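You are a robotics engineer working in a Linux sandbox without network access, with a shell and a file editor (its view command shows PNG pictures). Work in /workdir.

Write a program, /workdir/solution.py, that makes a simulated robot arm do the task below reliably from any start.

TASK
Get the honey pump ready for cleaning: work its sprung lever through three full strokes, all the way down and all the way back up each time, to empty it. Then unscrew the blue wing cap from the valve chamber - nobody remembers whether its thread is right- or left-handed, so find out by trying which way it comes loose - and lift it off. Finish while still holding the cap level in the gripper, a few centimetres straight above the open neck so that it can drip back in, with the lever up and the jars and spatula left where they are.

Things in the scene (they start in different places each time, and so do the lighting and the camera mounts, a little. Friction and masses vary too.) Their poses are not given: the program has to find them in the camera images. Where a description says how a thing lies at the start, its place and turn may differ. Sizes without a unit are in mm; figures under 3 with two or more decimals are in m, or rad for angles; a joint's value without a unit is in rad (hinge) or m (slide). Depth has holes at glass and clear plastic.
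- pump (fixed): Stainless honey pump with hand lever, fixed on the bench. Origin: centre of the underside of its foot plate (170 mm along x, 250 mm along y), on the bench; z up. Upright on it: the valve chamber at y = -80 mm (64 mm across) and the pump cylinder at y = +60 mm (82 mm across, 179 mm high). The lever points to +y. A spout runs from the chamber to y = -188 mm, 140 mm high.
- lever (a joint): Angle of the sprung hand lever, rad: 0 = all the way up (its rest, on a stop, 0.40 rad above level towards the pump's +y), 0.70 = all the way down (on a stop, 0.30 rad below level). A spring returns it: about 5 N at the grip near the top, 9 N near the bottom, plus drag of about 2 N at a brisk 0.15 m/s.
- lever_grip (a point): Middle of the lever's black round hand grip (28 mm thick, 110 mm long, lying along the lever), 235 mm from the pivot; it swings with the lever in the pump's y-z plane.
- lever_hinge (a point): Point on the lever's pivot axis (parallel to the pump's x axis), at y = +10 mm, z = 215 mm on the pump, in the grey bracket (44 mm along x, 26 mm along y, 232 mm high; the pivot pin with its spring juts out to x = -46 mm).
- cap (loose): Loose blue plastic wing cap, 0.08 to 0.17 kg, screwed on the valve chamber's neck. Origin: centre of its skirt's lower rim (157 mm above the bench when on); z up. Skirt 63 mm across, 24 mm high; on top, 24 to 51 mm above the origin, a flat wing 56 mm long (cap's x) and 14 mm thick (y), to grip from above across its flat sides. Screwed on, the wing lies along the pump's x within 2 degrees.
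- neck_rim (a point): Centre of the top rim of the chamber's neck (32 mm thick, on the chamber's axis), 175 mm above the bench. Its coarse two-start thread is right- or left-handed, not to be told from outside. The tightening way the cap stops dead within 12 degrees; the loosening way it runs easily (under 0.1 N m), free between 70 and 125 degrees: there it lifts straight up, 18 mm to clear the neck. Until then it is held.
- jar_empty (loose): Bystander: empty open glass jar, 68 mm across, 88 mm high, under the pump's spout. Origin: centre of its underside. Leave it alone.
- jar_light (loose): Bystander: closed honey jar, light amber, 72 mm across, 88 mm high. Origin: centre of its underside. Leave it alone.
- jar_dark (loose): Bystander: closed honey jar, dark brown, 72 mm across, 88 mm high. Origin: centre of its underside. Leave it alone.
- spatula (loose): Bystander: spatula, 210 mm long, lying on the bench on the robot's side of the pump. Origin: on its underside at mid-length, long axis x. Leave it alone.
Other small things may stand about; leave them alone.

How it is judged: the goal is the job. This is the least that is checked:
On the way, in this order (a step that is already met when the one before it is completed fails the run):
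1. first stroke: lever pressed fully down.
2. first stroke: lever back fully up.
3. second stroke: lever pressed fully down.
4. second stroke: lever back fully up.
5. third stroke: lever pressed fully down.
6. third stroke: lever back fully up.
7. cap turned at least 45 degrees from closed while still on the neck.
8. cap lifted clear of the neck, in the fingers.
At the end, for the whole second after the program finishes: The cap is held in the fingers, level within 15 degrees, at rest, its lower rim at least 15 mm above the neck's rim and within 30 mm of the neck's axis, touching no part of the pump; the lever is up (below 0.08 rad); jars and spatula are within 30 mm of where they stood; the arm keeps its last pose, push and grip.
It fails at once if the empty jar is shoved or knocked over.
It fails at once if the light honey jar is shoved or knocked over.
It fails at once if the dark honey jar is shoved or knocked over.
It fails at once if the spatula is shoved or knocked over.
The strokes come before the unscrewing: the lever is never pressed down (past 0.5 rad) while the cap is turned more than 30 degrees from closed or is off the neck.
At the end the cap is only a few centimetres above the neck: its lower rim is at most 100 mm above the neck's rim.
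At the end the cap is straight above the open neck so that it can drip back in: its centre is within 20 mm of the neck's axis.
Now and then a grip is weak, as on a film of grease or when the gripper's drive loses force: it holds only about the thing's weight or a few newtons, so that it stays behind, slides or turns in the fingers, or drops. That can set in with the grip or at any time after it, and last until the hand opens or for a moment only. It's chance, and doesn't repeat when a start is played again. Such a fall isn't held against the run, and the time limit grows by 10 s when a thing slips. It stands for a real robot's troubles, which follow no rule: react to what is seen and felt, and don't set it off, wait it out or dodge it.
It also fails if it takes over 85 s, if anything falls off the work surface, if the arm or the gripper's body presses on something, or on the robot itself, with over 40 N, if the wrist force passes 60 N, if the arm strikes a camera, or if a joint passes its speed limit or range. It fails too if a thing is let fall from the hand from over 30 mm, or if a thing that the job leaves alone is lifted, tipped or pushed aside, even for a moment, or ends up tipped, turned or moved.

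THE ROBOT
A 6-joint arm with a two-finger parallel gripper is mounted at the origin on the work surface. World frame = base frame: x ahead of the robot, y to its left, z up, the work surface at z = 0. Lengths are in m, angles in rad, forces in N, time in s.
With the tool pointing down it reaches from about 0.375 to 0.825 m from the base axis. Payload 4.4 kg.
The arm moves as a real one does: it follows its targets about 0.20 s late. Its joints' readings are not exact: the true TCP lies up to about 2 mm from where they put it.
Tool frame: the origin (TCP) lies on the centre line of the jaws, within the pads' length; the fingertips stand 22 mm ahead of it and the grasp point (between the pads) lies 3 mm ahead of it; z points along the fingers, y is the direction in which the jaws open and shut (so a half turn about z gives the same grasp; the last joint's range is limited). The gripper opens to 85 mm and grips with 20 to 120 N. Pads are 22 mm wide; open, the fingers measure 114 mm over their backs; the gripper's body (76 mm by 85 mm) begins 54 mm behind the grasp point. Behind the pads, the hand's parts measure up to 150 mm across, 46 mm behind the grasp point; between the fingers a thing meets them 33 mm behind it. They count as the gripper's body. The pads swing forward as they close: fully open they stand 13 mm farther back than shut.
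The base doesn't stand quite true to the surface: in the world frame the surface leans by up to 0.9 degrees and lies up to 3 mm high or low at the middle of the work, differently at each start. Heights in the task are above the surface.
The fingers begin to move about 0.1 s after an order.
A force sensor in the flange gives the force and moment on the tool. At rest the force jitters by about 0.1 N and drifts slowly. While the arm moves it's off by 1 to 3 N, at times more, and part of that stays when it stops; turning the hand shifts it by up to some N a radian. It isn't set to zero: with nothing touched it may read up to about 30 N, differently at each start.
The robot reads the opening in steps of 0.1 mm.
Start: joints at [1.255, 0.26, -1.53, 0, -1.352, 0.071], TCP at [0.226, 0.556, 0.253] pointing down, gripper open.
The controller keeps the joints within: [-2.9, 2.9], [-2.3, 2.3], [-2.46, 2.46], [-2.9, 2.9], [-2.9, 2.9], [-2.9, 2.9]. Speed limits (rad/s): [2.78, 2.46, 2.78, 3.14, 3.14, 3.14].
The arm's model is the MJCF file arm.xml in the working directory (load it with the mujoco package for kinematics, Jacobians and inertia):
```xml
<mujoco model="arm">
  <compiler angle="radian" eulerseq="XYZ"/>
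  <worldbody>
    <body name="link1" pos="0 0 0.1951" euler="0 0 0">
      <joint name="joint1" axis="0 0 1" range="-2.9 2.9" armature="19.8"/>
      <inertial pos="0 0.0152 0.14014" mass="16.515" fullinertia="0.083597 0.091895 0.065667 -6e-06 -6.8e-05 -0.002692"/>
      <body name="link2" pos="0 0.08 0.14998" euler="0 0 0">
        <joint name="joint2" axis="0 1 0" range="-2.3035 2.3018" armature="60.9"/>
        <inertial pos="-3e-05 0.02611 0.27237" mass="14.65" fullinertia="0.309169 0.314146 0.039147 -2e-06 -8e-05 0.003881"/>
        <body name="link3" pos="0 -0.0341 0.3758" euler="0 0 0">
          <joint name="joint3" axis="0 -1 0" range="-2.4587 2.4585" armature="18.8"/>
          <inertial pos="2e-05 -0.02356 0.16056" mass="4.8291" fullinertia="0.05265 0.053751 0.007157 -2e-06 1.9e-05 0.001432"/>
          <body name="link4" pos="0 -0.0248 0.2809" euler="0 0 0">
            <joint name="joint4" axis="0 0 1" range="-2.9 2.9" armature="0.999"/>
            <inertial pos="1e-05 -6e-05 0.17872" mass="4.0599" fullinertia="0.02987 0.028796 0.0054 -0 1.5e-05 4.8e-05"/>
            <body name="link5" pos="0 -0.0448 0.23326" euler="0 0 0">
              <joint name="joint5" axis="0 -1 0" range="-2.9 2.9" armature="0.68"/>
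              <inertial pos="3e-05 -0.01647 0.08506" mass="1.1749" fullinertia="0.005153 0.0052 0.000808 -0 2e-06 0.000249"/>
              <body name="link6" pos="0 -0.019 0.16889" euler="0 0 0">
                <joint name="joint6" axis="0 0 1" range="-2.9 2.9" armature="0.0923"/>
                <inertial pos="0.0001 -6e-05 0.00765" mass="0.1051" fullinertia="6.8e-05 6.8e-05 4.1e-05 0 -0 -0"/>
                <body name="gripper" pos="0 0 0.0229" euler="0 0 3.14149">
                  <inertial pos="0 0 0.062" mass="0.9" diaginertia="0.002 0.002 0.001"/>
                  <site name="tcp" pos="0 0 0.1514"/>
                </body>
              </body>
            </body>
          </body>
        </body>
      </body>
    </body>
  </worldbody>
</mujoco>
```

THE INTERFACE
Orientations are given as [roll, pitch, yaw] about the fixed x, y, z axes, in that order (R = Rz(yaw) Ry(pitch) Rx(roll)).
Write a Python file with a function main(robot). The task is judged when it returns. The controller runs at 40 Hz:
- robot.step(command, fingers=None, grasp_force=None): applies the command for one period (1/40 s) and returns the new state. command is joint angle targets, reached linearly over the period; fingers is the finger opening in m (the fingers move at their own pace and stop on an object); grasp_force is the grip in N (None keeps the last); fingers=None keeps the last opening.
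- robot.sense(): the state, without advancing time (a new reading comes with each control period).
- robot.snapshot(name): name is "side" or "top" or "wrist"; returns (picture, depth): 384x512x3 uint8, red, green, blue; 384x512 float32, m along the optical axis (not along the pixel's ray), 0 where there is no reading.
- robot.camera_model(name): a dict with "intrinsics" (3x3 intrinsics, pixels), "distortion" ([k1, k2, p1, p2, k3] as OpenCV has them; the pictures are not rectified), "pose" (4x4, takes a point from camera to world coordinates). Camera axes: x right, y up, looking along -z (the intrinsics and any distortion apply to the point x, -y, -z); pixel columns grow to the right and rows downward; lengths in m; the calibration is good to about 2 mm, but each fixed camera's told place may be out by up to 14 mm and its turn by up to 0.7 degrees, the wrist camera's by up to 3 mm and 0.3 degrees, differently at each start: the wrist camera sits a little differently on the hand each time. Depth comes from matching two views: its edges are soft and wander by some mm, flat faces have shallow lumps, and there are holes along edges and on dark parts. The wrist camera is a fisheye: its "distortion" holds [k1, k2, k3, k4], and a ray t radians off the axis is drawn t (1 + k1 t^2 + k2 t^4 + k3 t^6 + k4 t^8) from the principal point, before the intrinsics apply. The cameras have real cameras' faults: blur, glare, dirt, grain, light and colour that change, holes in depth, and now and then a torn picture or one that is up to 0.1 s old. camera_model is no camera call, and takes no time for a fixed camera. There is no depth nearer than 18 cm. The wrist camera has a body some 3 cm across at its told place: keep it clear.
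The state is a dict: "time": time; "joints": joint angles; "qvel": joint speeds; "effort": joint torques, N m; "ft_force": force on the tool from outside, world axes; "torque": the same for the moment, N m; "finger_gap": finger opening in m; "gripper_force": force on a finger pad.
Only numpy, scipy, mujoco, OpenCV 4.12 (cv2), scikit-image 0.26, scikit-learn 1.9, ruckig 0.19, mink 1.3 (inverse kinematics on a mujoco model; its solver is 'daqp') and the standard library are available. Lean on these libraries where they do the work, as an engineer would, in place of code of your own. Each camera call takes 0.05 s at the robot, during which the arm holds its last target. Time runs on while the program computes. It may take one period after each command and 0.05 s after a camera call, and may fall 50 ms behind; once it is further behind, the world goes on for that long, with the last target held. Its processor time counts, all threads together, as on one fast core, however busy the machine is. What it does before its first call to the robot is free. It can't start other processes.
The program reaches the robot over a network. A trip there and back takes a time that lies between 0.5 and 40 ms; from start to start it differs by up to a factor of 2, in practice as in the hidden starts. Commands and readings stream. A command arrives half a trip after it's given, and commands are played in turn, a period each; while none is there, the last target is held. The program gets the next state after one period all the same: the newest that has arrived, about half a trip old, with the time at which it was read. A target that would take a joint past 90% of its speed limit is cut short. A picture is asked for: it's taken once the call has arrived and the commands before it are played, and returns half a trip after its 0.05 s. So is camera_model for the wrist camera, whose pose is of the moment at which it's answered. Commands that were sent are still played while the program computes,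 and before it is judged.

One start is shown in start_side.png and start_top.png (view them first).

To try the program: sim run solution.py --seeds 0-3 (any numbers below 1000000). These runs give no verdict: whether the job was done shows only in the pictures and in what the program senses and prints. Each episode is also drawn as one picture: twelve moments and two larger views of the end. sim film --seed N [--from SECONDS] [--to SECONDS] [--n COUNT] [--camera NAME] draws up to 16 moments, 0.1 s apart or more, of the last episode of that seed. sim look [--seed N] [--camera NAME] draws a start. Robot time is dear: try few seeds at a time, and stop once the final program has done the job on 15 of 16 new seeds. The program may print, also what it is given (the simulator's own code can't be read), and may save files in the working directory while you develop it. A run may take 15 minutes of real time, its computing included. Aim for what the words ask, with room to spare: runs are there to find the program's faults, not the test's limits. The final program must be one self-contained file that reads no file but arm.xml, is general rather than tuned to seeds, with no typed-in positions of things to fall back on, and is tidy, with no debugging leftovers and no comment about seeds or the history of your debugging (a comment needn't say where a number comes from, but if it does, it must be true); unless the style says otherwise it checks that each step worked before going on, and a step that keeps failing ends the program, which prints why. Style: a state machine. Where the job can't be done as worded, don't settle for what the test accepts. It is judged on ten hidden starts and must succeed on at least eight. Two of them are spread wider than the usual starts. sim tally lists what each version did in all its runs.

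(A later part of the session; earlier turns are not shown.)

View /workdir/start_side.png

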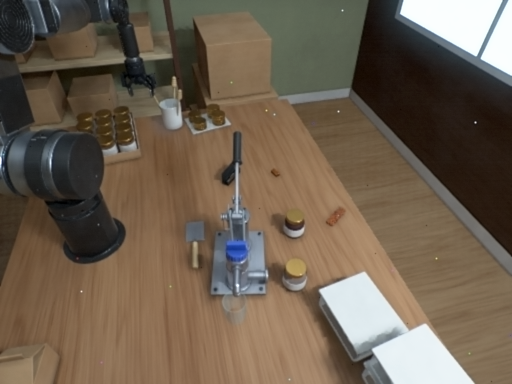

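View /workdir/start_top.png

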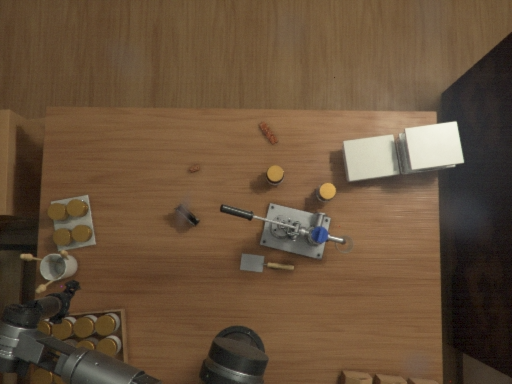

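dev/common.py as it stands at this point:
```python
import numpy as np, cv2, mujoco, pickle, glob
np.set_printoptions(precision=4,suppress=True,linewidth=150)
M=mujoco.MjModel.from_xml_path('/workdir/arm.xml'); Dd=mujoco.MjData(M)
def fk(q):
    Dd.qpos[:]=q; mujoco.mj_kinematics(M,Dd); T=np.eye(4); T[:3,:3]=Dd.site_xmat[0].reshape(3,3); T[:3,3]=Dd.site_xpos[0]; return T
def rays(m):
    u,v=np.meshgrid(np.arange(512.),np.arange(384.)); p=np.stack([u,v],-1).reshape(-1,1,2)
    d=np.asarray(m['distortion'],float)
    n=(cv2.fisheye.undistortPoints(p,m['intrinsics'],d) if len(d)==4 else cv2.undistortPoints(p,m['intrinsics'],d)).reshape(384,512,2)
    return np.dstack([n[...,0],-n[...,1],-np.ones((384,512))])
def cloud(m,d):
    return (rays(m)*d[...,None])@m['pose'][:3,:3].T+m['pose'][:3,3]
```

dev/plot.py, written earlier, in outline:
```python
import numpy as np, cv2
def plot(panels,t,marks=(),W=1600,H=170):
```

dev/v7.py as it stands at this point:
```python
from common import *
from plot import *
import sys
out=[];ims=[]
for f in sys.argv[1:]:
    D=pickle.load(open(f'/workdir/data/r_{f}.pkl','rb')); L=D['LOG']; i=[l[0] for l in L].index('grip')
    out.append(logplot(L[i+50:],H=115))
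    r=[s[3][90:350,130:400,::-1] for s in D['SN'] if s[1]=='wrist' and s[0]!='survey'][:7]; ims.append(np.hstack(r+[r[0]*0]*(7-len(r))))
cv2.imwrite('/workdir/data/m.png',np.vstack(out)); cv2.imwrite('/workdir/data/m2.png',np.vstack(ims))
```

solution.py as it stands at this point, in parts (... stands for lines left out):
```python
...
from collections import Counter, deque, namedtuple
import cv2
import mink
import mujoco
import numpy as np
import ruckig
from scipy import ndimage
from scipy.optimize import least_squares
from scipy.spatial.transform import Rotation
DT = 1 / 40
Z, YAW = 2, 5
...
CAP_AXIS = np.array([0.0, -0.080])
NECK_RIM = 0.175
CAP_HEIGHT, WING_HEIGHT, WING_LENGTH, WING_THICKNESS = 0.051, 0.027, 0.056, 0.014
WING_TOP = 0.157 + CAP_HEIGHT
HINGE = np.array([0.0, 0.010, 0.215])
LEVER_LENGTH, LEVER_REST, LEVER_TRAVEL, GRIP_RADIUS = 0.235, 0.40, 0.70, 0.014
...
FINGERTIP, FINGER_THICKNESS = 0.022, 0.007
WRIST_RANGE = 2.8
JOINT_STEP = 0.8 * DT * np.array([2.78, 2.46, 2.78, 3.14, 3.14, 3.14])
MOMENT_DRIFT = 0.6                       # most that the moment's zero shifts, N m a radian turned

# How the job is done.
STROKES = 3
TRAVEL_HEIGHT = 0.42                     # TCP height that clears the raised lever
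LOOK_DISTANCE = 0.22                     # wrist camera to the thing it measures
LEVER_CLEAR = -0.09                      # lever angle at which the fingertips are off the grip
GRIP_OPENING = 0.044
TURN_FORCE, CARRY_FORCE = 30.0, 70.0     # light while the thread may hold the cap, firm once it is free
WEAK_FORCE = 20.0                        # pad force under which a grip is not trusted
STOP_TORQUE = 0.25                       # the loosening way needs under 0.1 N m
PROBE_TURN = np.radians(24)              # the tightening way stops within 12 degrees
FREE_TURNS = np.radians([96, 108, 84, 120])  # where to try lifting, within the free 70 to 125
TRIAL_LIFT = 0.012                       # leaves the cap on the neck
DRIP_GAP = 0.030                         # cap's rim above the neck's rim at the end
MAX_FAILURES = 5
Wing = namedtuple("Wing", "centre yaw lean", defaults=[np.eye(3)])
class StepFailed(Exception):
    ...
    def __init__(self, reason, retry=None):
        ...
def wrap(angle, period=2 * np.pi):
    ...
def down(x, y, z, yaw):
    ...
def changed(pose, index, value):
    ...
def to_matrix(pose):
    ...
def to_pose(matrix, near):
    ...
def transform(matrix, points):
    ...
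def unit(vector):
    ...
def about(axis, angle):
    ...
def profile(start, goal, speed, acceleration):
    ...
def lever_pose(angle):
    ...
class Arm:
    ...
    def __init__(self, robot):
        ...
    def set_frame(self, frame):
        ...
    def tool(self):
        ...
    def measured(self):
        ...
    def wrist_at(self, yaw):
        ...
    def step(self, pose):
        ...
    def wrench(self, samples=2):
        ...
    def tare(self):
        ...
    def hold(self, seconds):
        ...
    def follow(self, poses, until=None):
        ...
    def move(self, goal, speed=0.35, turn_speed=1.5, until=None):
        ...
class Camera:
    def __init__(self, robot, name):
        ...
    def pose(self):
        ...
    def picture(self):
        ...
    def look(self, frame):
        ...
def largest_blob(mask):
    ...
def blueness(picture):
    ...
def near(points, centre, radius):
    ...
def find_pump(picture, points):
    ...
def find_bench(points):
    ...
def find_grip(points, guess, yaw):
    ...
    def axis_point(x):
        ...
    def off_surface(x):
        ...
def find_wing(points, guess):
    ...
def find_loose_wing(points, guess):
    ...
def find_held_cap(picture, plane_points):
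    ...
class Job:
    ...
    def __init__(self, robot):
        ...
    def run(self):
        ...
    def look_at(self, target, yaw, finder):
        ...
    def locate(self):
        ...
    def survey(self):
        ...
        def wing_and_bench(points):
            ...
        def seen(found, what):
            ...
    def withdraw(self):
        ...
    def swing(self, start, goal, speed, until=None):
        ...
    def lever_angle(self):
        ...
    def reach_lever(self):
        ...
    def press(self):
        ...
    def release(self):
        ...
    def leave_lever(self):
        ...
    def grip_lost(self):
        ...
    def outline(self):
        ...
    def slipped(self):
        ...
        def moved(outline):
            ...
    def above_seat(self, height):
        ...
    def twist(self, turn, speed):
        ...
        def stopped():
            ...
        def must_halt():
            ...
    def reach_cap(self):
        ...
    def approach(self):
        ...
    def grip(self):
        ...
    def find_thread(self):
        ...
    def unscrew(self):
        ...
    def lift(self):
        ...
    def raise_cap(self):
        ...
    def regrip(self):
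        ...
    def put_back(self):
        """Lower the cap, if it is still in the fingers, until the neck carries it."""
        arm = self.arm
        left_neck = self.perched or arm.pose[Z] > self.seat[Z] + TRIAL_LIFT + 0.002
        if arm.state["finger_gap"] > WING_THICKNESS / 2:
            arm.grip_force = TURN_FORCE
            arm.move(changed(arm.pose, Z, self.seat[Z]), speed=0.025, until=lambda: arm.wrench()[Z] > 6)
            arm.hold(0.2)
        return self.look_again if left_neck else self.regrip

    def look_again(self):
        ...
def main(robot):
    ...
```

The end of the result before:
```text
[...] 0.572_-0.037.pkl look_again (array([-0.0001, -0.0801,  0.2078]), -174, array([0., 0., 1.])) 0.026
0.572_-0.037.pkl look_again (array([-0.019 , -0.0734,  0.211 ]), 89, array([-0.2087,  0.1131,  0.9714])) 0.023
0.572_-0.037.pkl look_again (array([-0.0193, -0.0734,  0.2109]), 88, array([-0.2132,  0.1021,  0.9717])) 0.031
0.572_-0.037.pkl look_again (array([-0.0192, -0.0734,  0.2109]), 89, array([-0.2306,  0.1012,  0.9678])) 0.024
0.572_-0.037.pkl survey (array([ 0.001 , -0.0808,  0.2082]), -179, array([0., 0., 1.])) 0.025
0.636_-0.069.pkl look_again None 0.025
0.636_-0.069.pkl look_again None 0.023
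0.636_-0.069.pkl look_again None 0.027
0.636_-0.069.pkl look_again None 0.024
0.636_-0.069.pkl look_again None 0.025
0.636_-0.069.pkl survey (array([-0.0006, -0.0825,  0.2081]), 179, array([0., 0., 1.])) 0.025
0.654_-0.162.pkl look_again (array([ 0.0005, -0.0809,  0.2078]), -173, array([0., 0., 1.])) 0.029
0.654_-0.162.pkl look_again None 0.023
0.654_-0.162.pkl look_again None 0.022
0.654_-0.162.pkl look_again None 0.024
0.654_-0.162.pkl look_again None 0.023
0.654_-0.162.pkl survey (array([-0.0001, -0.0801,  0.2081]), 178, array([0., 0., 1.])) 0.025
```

```bash
cd /workdir; cat > dev/tail_slide.py <<'E'

Job.reach_lever=lambda self: (self.arm.move(down(*CAP_AXIS,.32,0.)),self.reach_cap)[1]
_raise=Job.raise_cap; _n=[0]
def raise_cap(self):
    r=_raise(self); _n[0]+=1; arm=self.arm
    if _n[0]==1: raise StepFailed('staged alarm',self.put_back)
    if _n[0]==2:
        _TAG[0]='drop'
        for g in np.arange(.0128,.0146,.0001): arm.fingers=g; arm.hold(.025)
        arm.hold(.3); arm.fingers=0.; arm.hold(.3); arm.robot.snapshot('wrist')
        raise StepFailed('staged slide',self.put_back)
    return r
Job.raise_cap=raise_cap
E
rm data/r_*; cat solution.py dev/tail.py dev/tail_slide.py > dev/staged.py; sim run dev/staged.py --seeds 7-10
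```

```text
seed 7: ran (53.14 s, 0.21 s of it while the program computed)
  peaks (forces smoothed over 0.04 s; joint_speed as a share of its limit): {'wrist_N': 14.39, 'joint_speed': 0.68}
  printed:
    26.2 s, raise_cap: staged alarm; trying again
    40.8 s, raise_cap: staged slide; trying again
    Done at 51.6 s: 0 strokes, left-handed thread, cap held above the neck
    log 0.517_-0.128 yaw -9 mount [ 0.      0.0017 -0.0001] stop 0.680
    {'reach_cap': 13, 'approach': 13, 'grip': 9, 'find_thread': 7, 'unscrew': 3, 'lift': 7, 'raise_cap': 4, 'put_back': 17, 'look_again': 17, 'drop': 2} lever lateral 0.0
    [('lift', [-48.1, 34.6]), ('lift', [-48.1, 34.6]), ('raise_cap', [-48.1, 34.6]), ('lift', [-49.5, 33.2]), ('lift', [-49.0, 33.3]), ('raise_cap', [-49.5, 33.2]), ('drop', [-0.9, 41.1]), ('lift', [-48.1, 34.1]), ('lift', [-48.1, 34.6]), ('raise_cap', [-48.1, 34.1])]
seed 8: ran (52.72 s, 0.15 s of it while the program computed)
  peaks (forces smoothed over 0.04 s; joint_speed as a share of its limit): {'wrist_N': 17.44, 'joint_speed': 0.68}
  printed:
    23.8 s, raise_cap: staged alarm; trying again
    38.3 s, raise_cap: staged slide; trying again
    41.2 s, look_again: the cap is not to be seen on the neck; trying again
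    43.8 s, look_again: the cap is not to be seen on the neck; trying again
    46.3 s, look_again: the cap is not to be seen on the neck; trying again
    48.8 s, look_again: the cap is not to be seen on the neck; trying again
    Giving up in look_again: the cap is not to be seen on the neck
    log 0.515_0.059 yaw 10 mount [-0.0004  0.0014 -0.0001] stop 0.680
    {'reach_cap': 11, 'approach': 11, 'grip': 23, 'find_thread': 6, 'unscrew': 8, 'lift': 8, 'raise_cap': 6, 'put_back': 19, 'look_again': 18, 'drop': 1} lever lateral 0.0
    [('lift', [-46.0, 33.7]), ('lift', [-45.9, 34.1]), ('raise_cap', [-45.9, 34.1]), ('lift', [-46.7, 33.2]), ('lift', [-46.6, 33.7]), ('raise_cap', [-46.0, 33.7]), ('drop', [0.0, 0.0])]
seed 9: ran (50.84 s, 0.17 s of it while the program computed)
  peaks (forces smoothed over 0.04 s; joint_speed as a share of its limit): {'wrist_N': 16.54, 'joint_speed': 0.69}
  printed:
    23.9 s, raise_cap: staged alarm; trying again
    38.5 s, raise_cap: staged slide; trying again
    Done at 49.4 s: 0 strokes, right-handed thread, cap held above the neck
    log 0.478_-0.008 yaw 10 mount [ 0.0007 -0.0009 -0.0001] stop 0.680
    {'reach_cap': 13, 'approach': 12, 'grip': 19, 'find_thread': 6, 'unscrew': 7, 'lift': 8, 'raise_cap': 4, 'put_back': 18, 'look_again': 18, 'drop': 2} lever lateral 0.0
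    [('lift', [-44.5, 35.5]), ('lift', [-44.5, 35.6]), ('raise_cap', [-43.9, 35.5]), ('lift', [-44.6, 35.2]), ('lift', [-44.5, 35.6]), ('raise_cap', [-44.5, 35.1]), ('drop', [-16.2, 42.0]), ('lift', [-45.2, 34.6]), ('lift', [-44.5, 34.6]), ('raise_cap', [-44.6, 34.6])]
seed 10: ran (53.4 s, 0.2 s of it while the program computed)
  peaks (forces smoothed over 0.04 s; joint_speed as a share of its limit): {'wrist_N': 15.07, 'joint_speed': 0.68}
  printed:
    26.5 s, raise_cap: staged alarm; trying again
    41.1 s, raise_cap: staged slide; trying again
    Done at 51.9 s: 0 strokes, left-handed thread, cap held above the neck
    log 0.487_-0.193 yaw -12 mount [-0.0015  0.0028 -0.0001] stop 0.680
    {'reach_cap': 23, 'approach': 24, 'grip': 10, 'find_thread': 10, 'unscrew': 10, 'lift': 11, 'raise_cap': 3, 'put_back': 17, 'look_again': 17, 'drop': 2} lever lateral 0.0
    [('lift', [-48.1, 33.2]), ('lift', [-48.1, 32.7]), ('raise_cap', [-48.1, 32.7]), ('lift', [-50.3, 31.8]), ('lift', [-50.3, 31.8]), ('raise_cap', [-50.3, 31.3]), ('drop', [-0.4, 40.2]), ('lift', [-49.5, 31.8]), ('lift', [-49.5, 32.3]), ('raise_cap', [-49.6, 31.8])]
seed 7 drawn, picture: /workdir/pics/film_22_7.png
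seed 8 drawn, picture: /workdir/pics/film_22_8.png
seed 9 drawn, picture: /workdir/pics/film_22_9.png
seed 10 drawn, picture: /workdir/pics/film_22_10.png
4 run
```

```bash
cd /workdir; cat > dev/v11.py <<'E'
from common import *
from plot import *
import sys
rows=[];pl=[]
for f in sys.argv[1:]:
    D=pickle.load(open(f'/workdir/data/r_{f}.pkl','rb')); S=[s for s in D['SN'] if s[1]=='wrist' and s[0] in('look_again','drop')][:3]+[D['SN'][-1]]
    rows.append(np.hstack([s[3][:340,40:480,::-1] for s in S]))
    L=D['LOG']; i=[l[0] for l in L].index('put_back'); L=L[i-60:i+110]; t=np.array([l[1] for l in L])
    pl.append(plot([('z',[[l[2][2],l[3][2]] for l in L]),('xy err',[1e3*(l[3]-l[2])[:2] for l in L]),('F',[l[4][:3] for l in L])],t,[(t[60],'put')],W=800,H=130))
cv2.imwrite('/workdir/data/m.png',np.vstack(rows)); cv2.imwrite('/workdir/data/m2.png',np.vstack([np.hstack(pl[:2]),np.hstack(pl[2:])]))
E
python dev/v11.py 0.517_-0.128 0.515_0.059 0.478_-0.008 0.487_-0.193
```

View /workdir/data/m.png

View /workdir/data/m2.png

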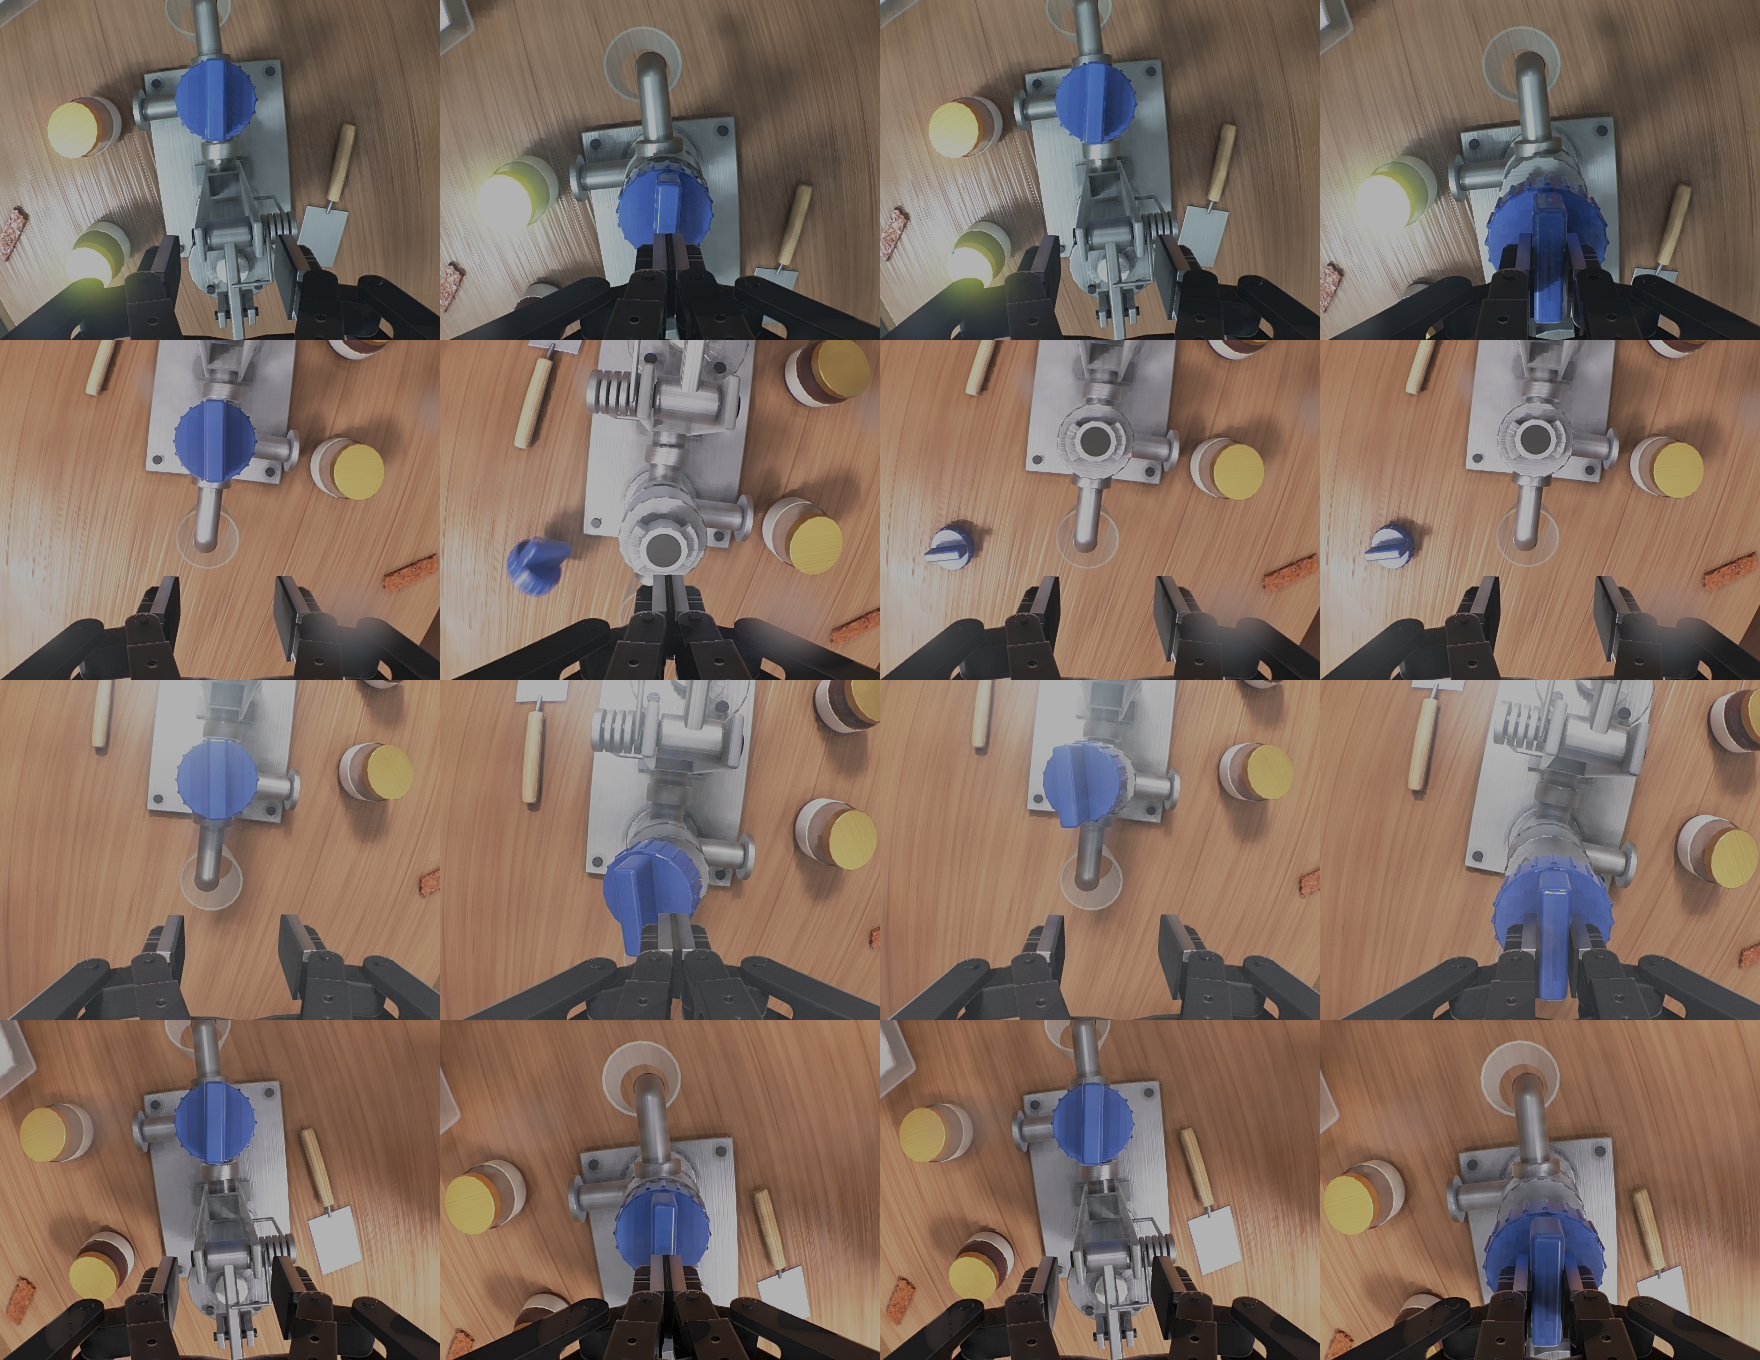

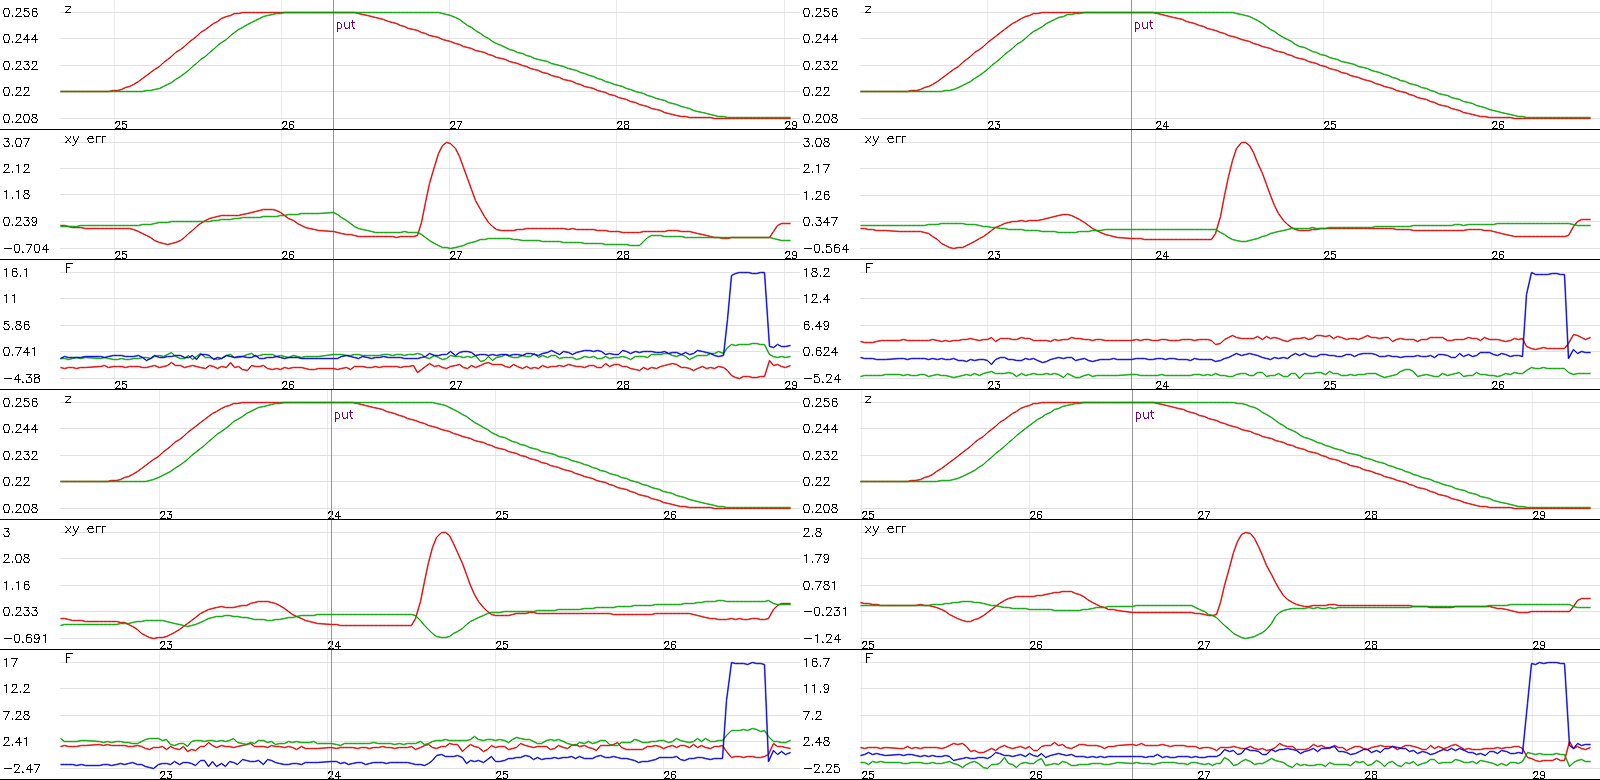

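```bash
cd /workdir; python - <<'E'
s=open('solution.py').read()
def rep(a,b):
    global s
    assert s.count(a)==1,(s.count(a),a); s=s.replace(a,b)
rep("30.0, 70.0 ","30.0, 50.0 ")
rep('''        if arm.state["finger_gap"] > WING_THICKNESS / 2:
            arm.grip_force = TURN_FORCE
            arm.move(changed(arm.pose, Z, self.seat[Z]), speed=0.025, until=lambda: arm.wrench()[Z] > 6)
            arm.hold(0.2)
''','''
        def landed():
            touching = arm.wrench()[Z] > 6
            if touching or arm.pose[Z] < self.seat[Z] + 0.018:
                arm.grip_force = TURN_FORCE
            return touching or arm.state["finger_gap"] < WING_THICKNESS / 2

        arm.move(changed(arm.pose, Z, self.seat[Z]), speed=0.025, until=landed)
        arm.hold(0.2)
''')
open('solution.py','w').write(s)
E
rm data/r_*; cat solution.py dev/tail.py > dev/logged.py; sim run dev/logged.py --seeds 11-18
```

```text
seed 11: ran (49.87 s, 0.12 s of it while the program computed)
  peaks (forces smoothed over 0.04 s; joint_speed as a share of its limit): {'wrist_N': 20.31, 'joint_speed': 0.67}
  printed:
    Done at 48.4 s: 3 strokes, right-handed thread, cap held above the neck
    log 0.550_-0.152 yaw -16 mount [-0.002  -0.0006 -0.0001] stop 0.695
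    {'press': 16, 'release': 22, 'reach_cap': 2, 'approach': 3, 'grip': 22, 'find_thread': 3, 'unscrew': 3, 'lift': 9, 'raise_cap': 3} lever lateral 5.2
    [('lift', [-48.9, 30.9]), ('lift', [-48.2, 31.3]), ('raise_cap', [-48.1, 32.3])]
seed 12: ran (52.5 s, 0.12 s of it while the program computed)
  peaks (forces smoothed over 0.04 s; joint_speed as a share of its limit): {'wrist_N': 19.95, 'joint_speed': 0.67}
  printed:
    Done at 51.1 s: 3 strokes, left-handed thread, cap held above the neck
    log 0.543_-0.020 yaw -11 mount [ 0.0011  0.001  -0.0002] stop 0.715
    {'press': 16, 'release': 21, 'reach_cap': 2, 'approach': 2, 'grip': 9, 'find_thread': 14, 'unscrew': 2, 'lift': 9, 'raise_cap': 10} lever lateral 3.2
    [('lift', [-44.5, 35.6]), ('lift', [-44.3, 35.6]), ('raise_cap', [-44.5, 35.6])]
seed 13: ran (57.47 s, 0.17 s of it while the program computed)
  peaks (forces smoothed over 0.04 s; joint_speed as a share of its limit): {'wrist_N': 18.33, 'joint_speed': 0.64}
  printed:
    48.2 s, lift: the thread still holds the cap; trying again
    Done at 56.0 s: 3 strokes, left-handed thread, cap held above the neck
    log 0.625_-0.059 yaw -8 mount [ 0.0005 -0.001  -0.0002] stop 0.706
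    {'press': 14, 'release': 18, 'reach_cap': 2, 'approach': 2, 'grip': 27, 'find_thread': 15, 'unscrew': 3, 'lift': 12, 'put_back': 13, 'regrip': 13, 'raise_cap': 1} lever lateral 4.8
    [('lift', [-45.9, 33.7]), ('lift', [-46.7, 33.7]), ('lift', [-46.7, 32.7]), ('raise_cap', [-46.6, 33.2])]
seed 14: ran (51.71 s, 0.12 s of it while the program computed)
  peaks (forces smoothed over 0.04 s; joint_speed as a share of its limit): {'wrist_N': 21.34, 'joint_speed': 0.62}
  printed:
    Done at 50.3 s: 3 strokes, right-handed thread, cap held above the neck
    log 0.626_-0.186 yaw 13 mount [-0.0008 -0.     -0.0001] stop 0.728
    {'press': 16, 'release': 24, 'reach_cap': 3, 'approach': 3, 'grip': 19, 'find_thread': 3, 'unscrew': 3, 'lift': 6, 'raise_cap': 3} lever lateral 3.7
    [('lift', [-46.7, 33.7]), ('lift', [-46.7, 33.7]), ('raise_cap', [-46.7, 33.7])]
seed 15: ran (50.48 s, 0.07 s of it while the program computed)
  peaks (forces smoothed over 0.04 s; joint_speed as a share of its limit): {'wrist_N': 19.79, 'joint_speed': 0.69}
  printed:
    Done at 49.0 s: 3 strokes, right-handed thread, cap held above the neck
    log 0.496_-0.095 yaw -16 mount [ 0.0004  0.0035 -0.    ] stop 0.710
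    {'press': 15, 'release': 20, 'reach_cap': 2, 'approach': 2, 'grip': 8, 'find_thread': 2, 'unscrew': 3, 'lift': 3, 'raise_cap': 3} lever lateral 4.9
    [('lift', [-45.2, 35.1]), ('lift', [-45.2, 35.1]), ('raise_cap', [-45.2, 35.1])]
seed 16: ran (52.08 s, 0.12 s of it while the program computed)
  peaks (forces smoothed over 0.04 s; joint_speed as a share of its limit): {'wrist_N': 17.82, 'joint_speed': 0.65}
  printed:
    Done at 50.6 s: 3 strokes, left-handed thread, cap held above the neck
    log 0.632_0.003 yaw -5 mount [-0.0013  0.001  -0.0002] stop 0.707
    {'press': 15, 'release': 19, 'reach_cap': 2, 'approach': 2, 'grip': 23, 'find_thread': 15, 'unscrew': 8, 'lift': 7, 'raise_cap': 7} lever lateral 4.5
    [('lift', [-48.8, 33.2]), ('lift', [-48.8, 33.2]), ('raise_cap', [-48.8, 33.2])]
seed 17: ran (50.79 s, 0.12 s of it while the program computed)
  peaks (forces smoothed over 0.04 s; joint_speed as a share of its limit): {'wrist_N': 21.86, 'joint_speed': 0.66}
  printed:
    Done at 49.4 s: 3 strokes, right-handed thread, cap held above the neck
    log 0.569_-0.194 yaw -5 mount [ 0.0021  0.0007 -0.    ] stop 0.710
    {'press': 16, 'release': 24, 'reach_cap': 3, 'approach': 2, 'grip': 22, 'find_thread': 2, 'unscrew': 2, 'lift': 6, 'raise_cap': 3} lever lateral 4.9
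    [('lift', [-43.1, 35.5]), ('lift', [-43.1, 35.6]), ('raise_cap', [-43.1, 35.6])]
seed 18: ran (50.22 s, 0.12 s of it while the program computed)
  peaks (forces smoothed over 0.04 s; joint_speed as a share of its limit): {'wrist_N': 18.25, 'joint_speed': 0.65}
  printed:
    Done at 48.8 s: 3 strokes, right-handed thread, cap held above the neck
    log 0.614_-0.133 yaw -14 mount [-0.0014  0.0002 -0.0002] stop 0.704
    {'press': 15, 'release': 19, 'reach_cap': 2, 'approach': 2, 'grip': 19, 'find_thread': 9, 'unscrew': 10, 'lift': 10, 'raise_cap': 4} lever lateral 4.9
    [('lift', [-49.5, 32.7]), ('lift', [-48.9, 32.7]), ('raise_cap', [-48.8, 32.7])]
seed 11 drawn, picture: /workdir/pics/film_30_11.png
seed 12 drawn, picture: /workdir/pics/film_30_12.png
seed 13 drawn, picture: /workdir/pics/film_30_13.png
seed 14 drawn, picture: /workdir/pics/film_30_14.png
seed 15 drawn, picture: /workdir/pics/film_30_15.png
seed 16 drawn, picture: /workdir/pics/film_30_16.png
seed 17 drawn, picture: /workdir/pics/film_30_17.png
seed 18 drawn, picture: /workdir/pics/film_30_18.png
8 run
```

```bash
cd /workdir; python dev/v7.py 0.625_-0.059 0.543_-0.020; cat > dev/v12.py <<'E'
from common import *
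from plot import *
out=[]
for f in ['0.550_-0.152','0.626_-0.186','0.496_-0.095']:
    L=[l for l in pickle.load(open(f'/workdir/data/r_{f}.pkl','rb'))['LOG'] if l[0] in('press','release')]; t=np.array([l[1] for l in L])
    out.append(plot([('z',[[l[2][2],l[3][2]] for l in L]),('x',[1e3*l[3][0] for l in L]),('F',[l[4][:3] for l in L]),('gf',[l[6] for l in L])],t,H=130))
cv2.imwrite('/workdir/data/m3.png',np.vstack(out))
E
python dev/v12.py; sim film --seed 14 --from 12 --to 21 --n 12 --camera side
```

View /workdir/data/m.png

View /workdir/data/m3.png

```text
picture: /workdir/pics/part_1_14.png
```

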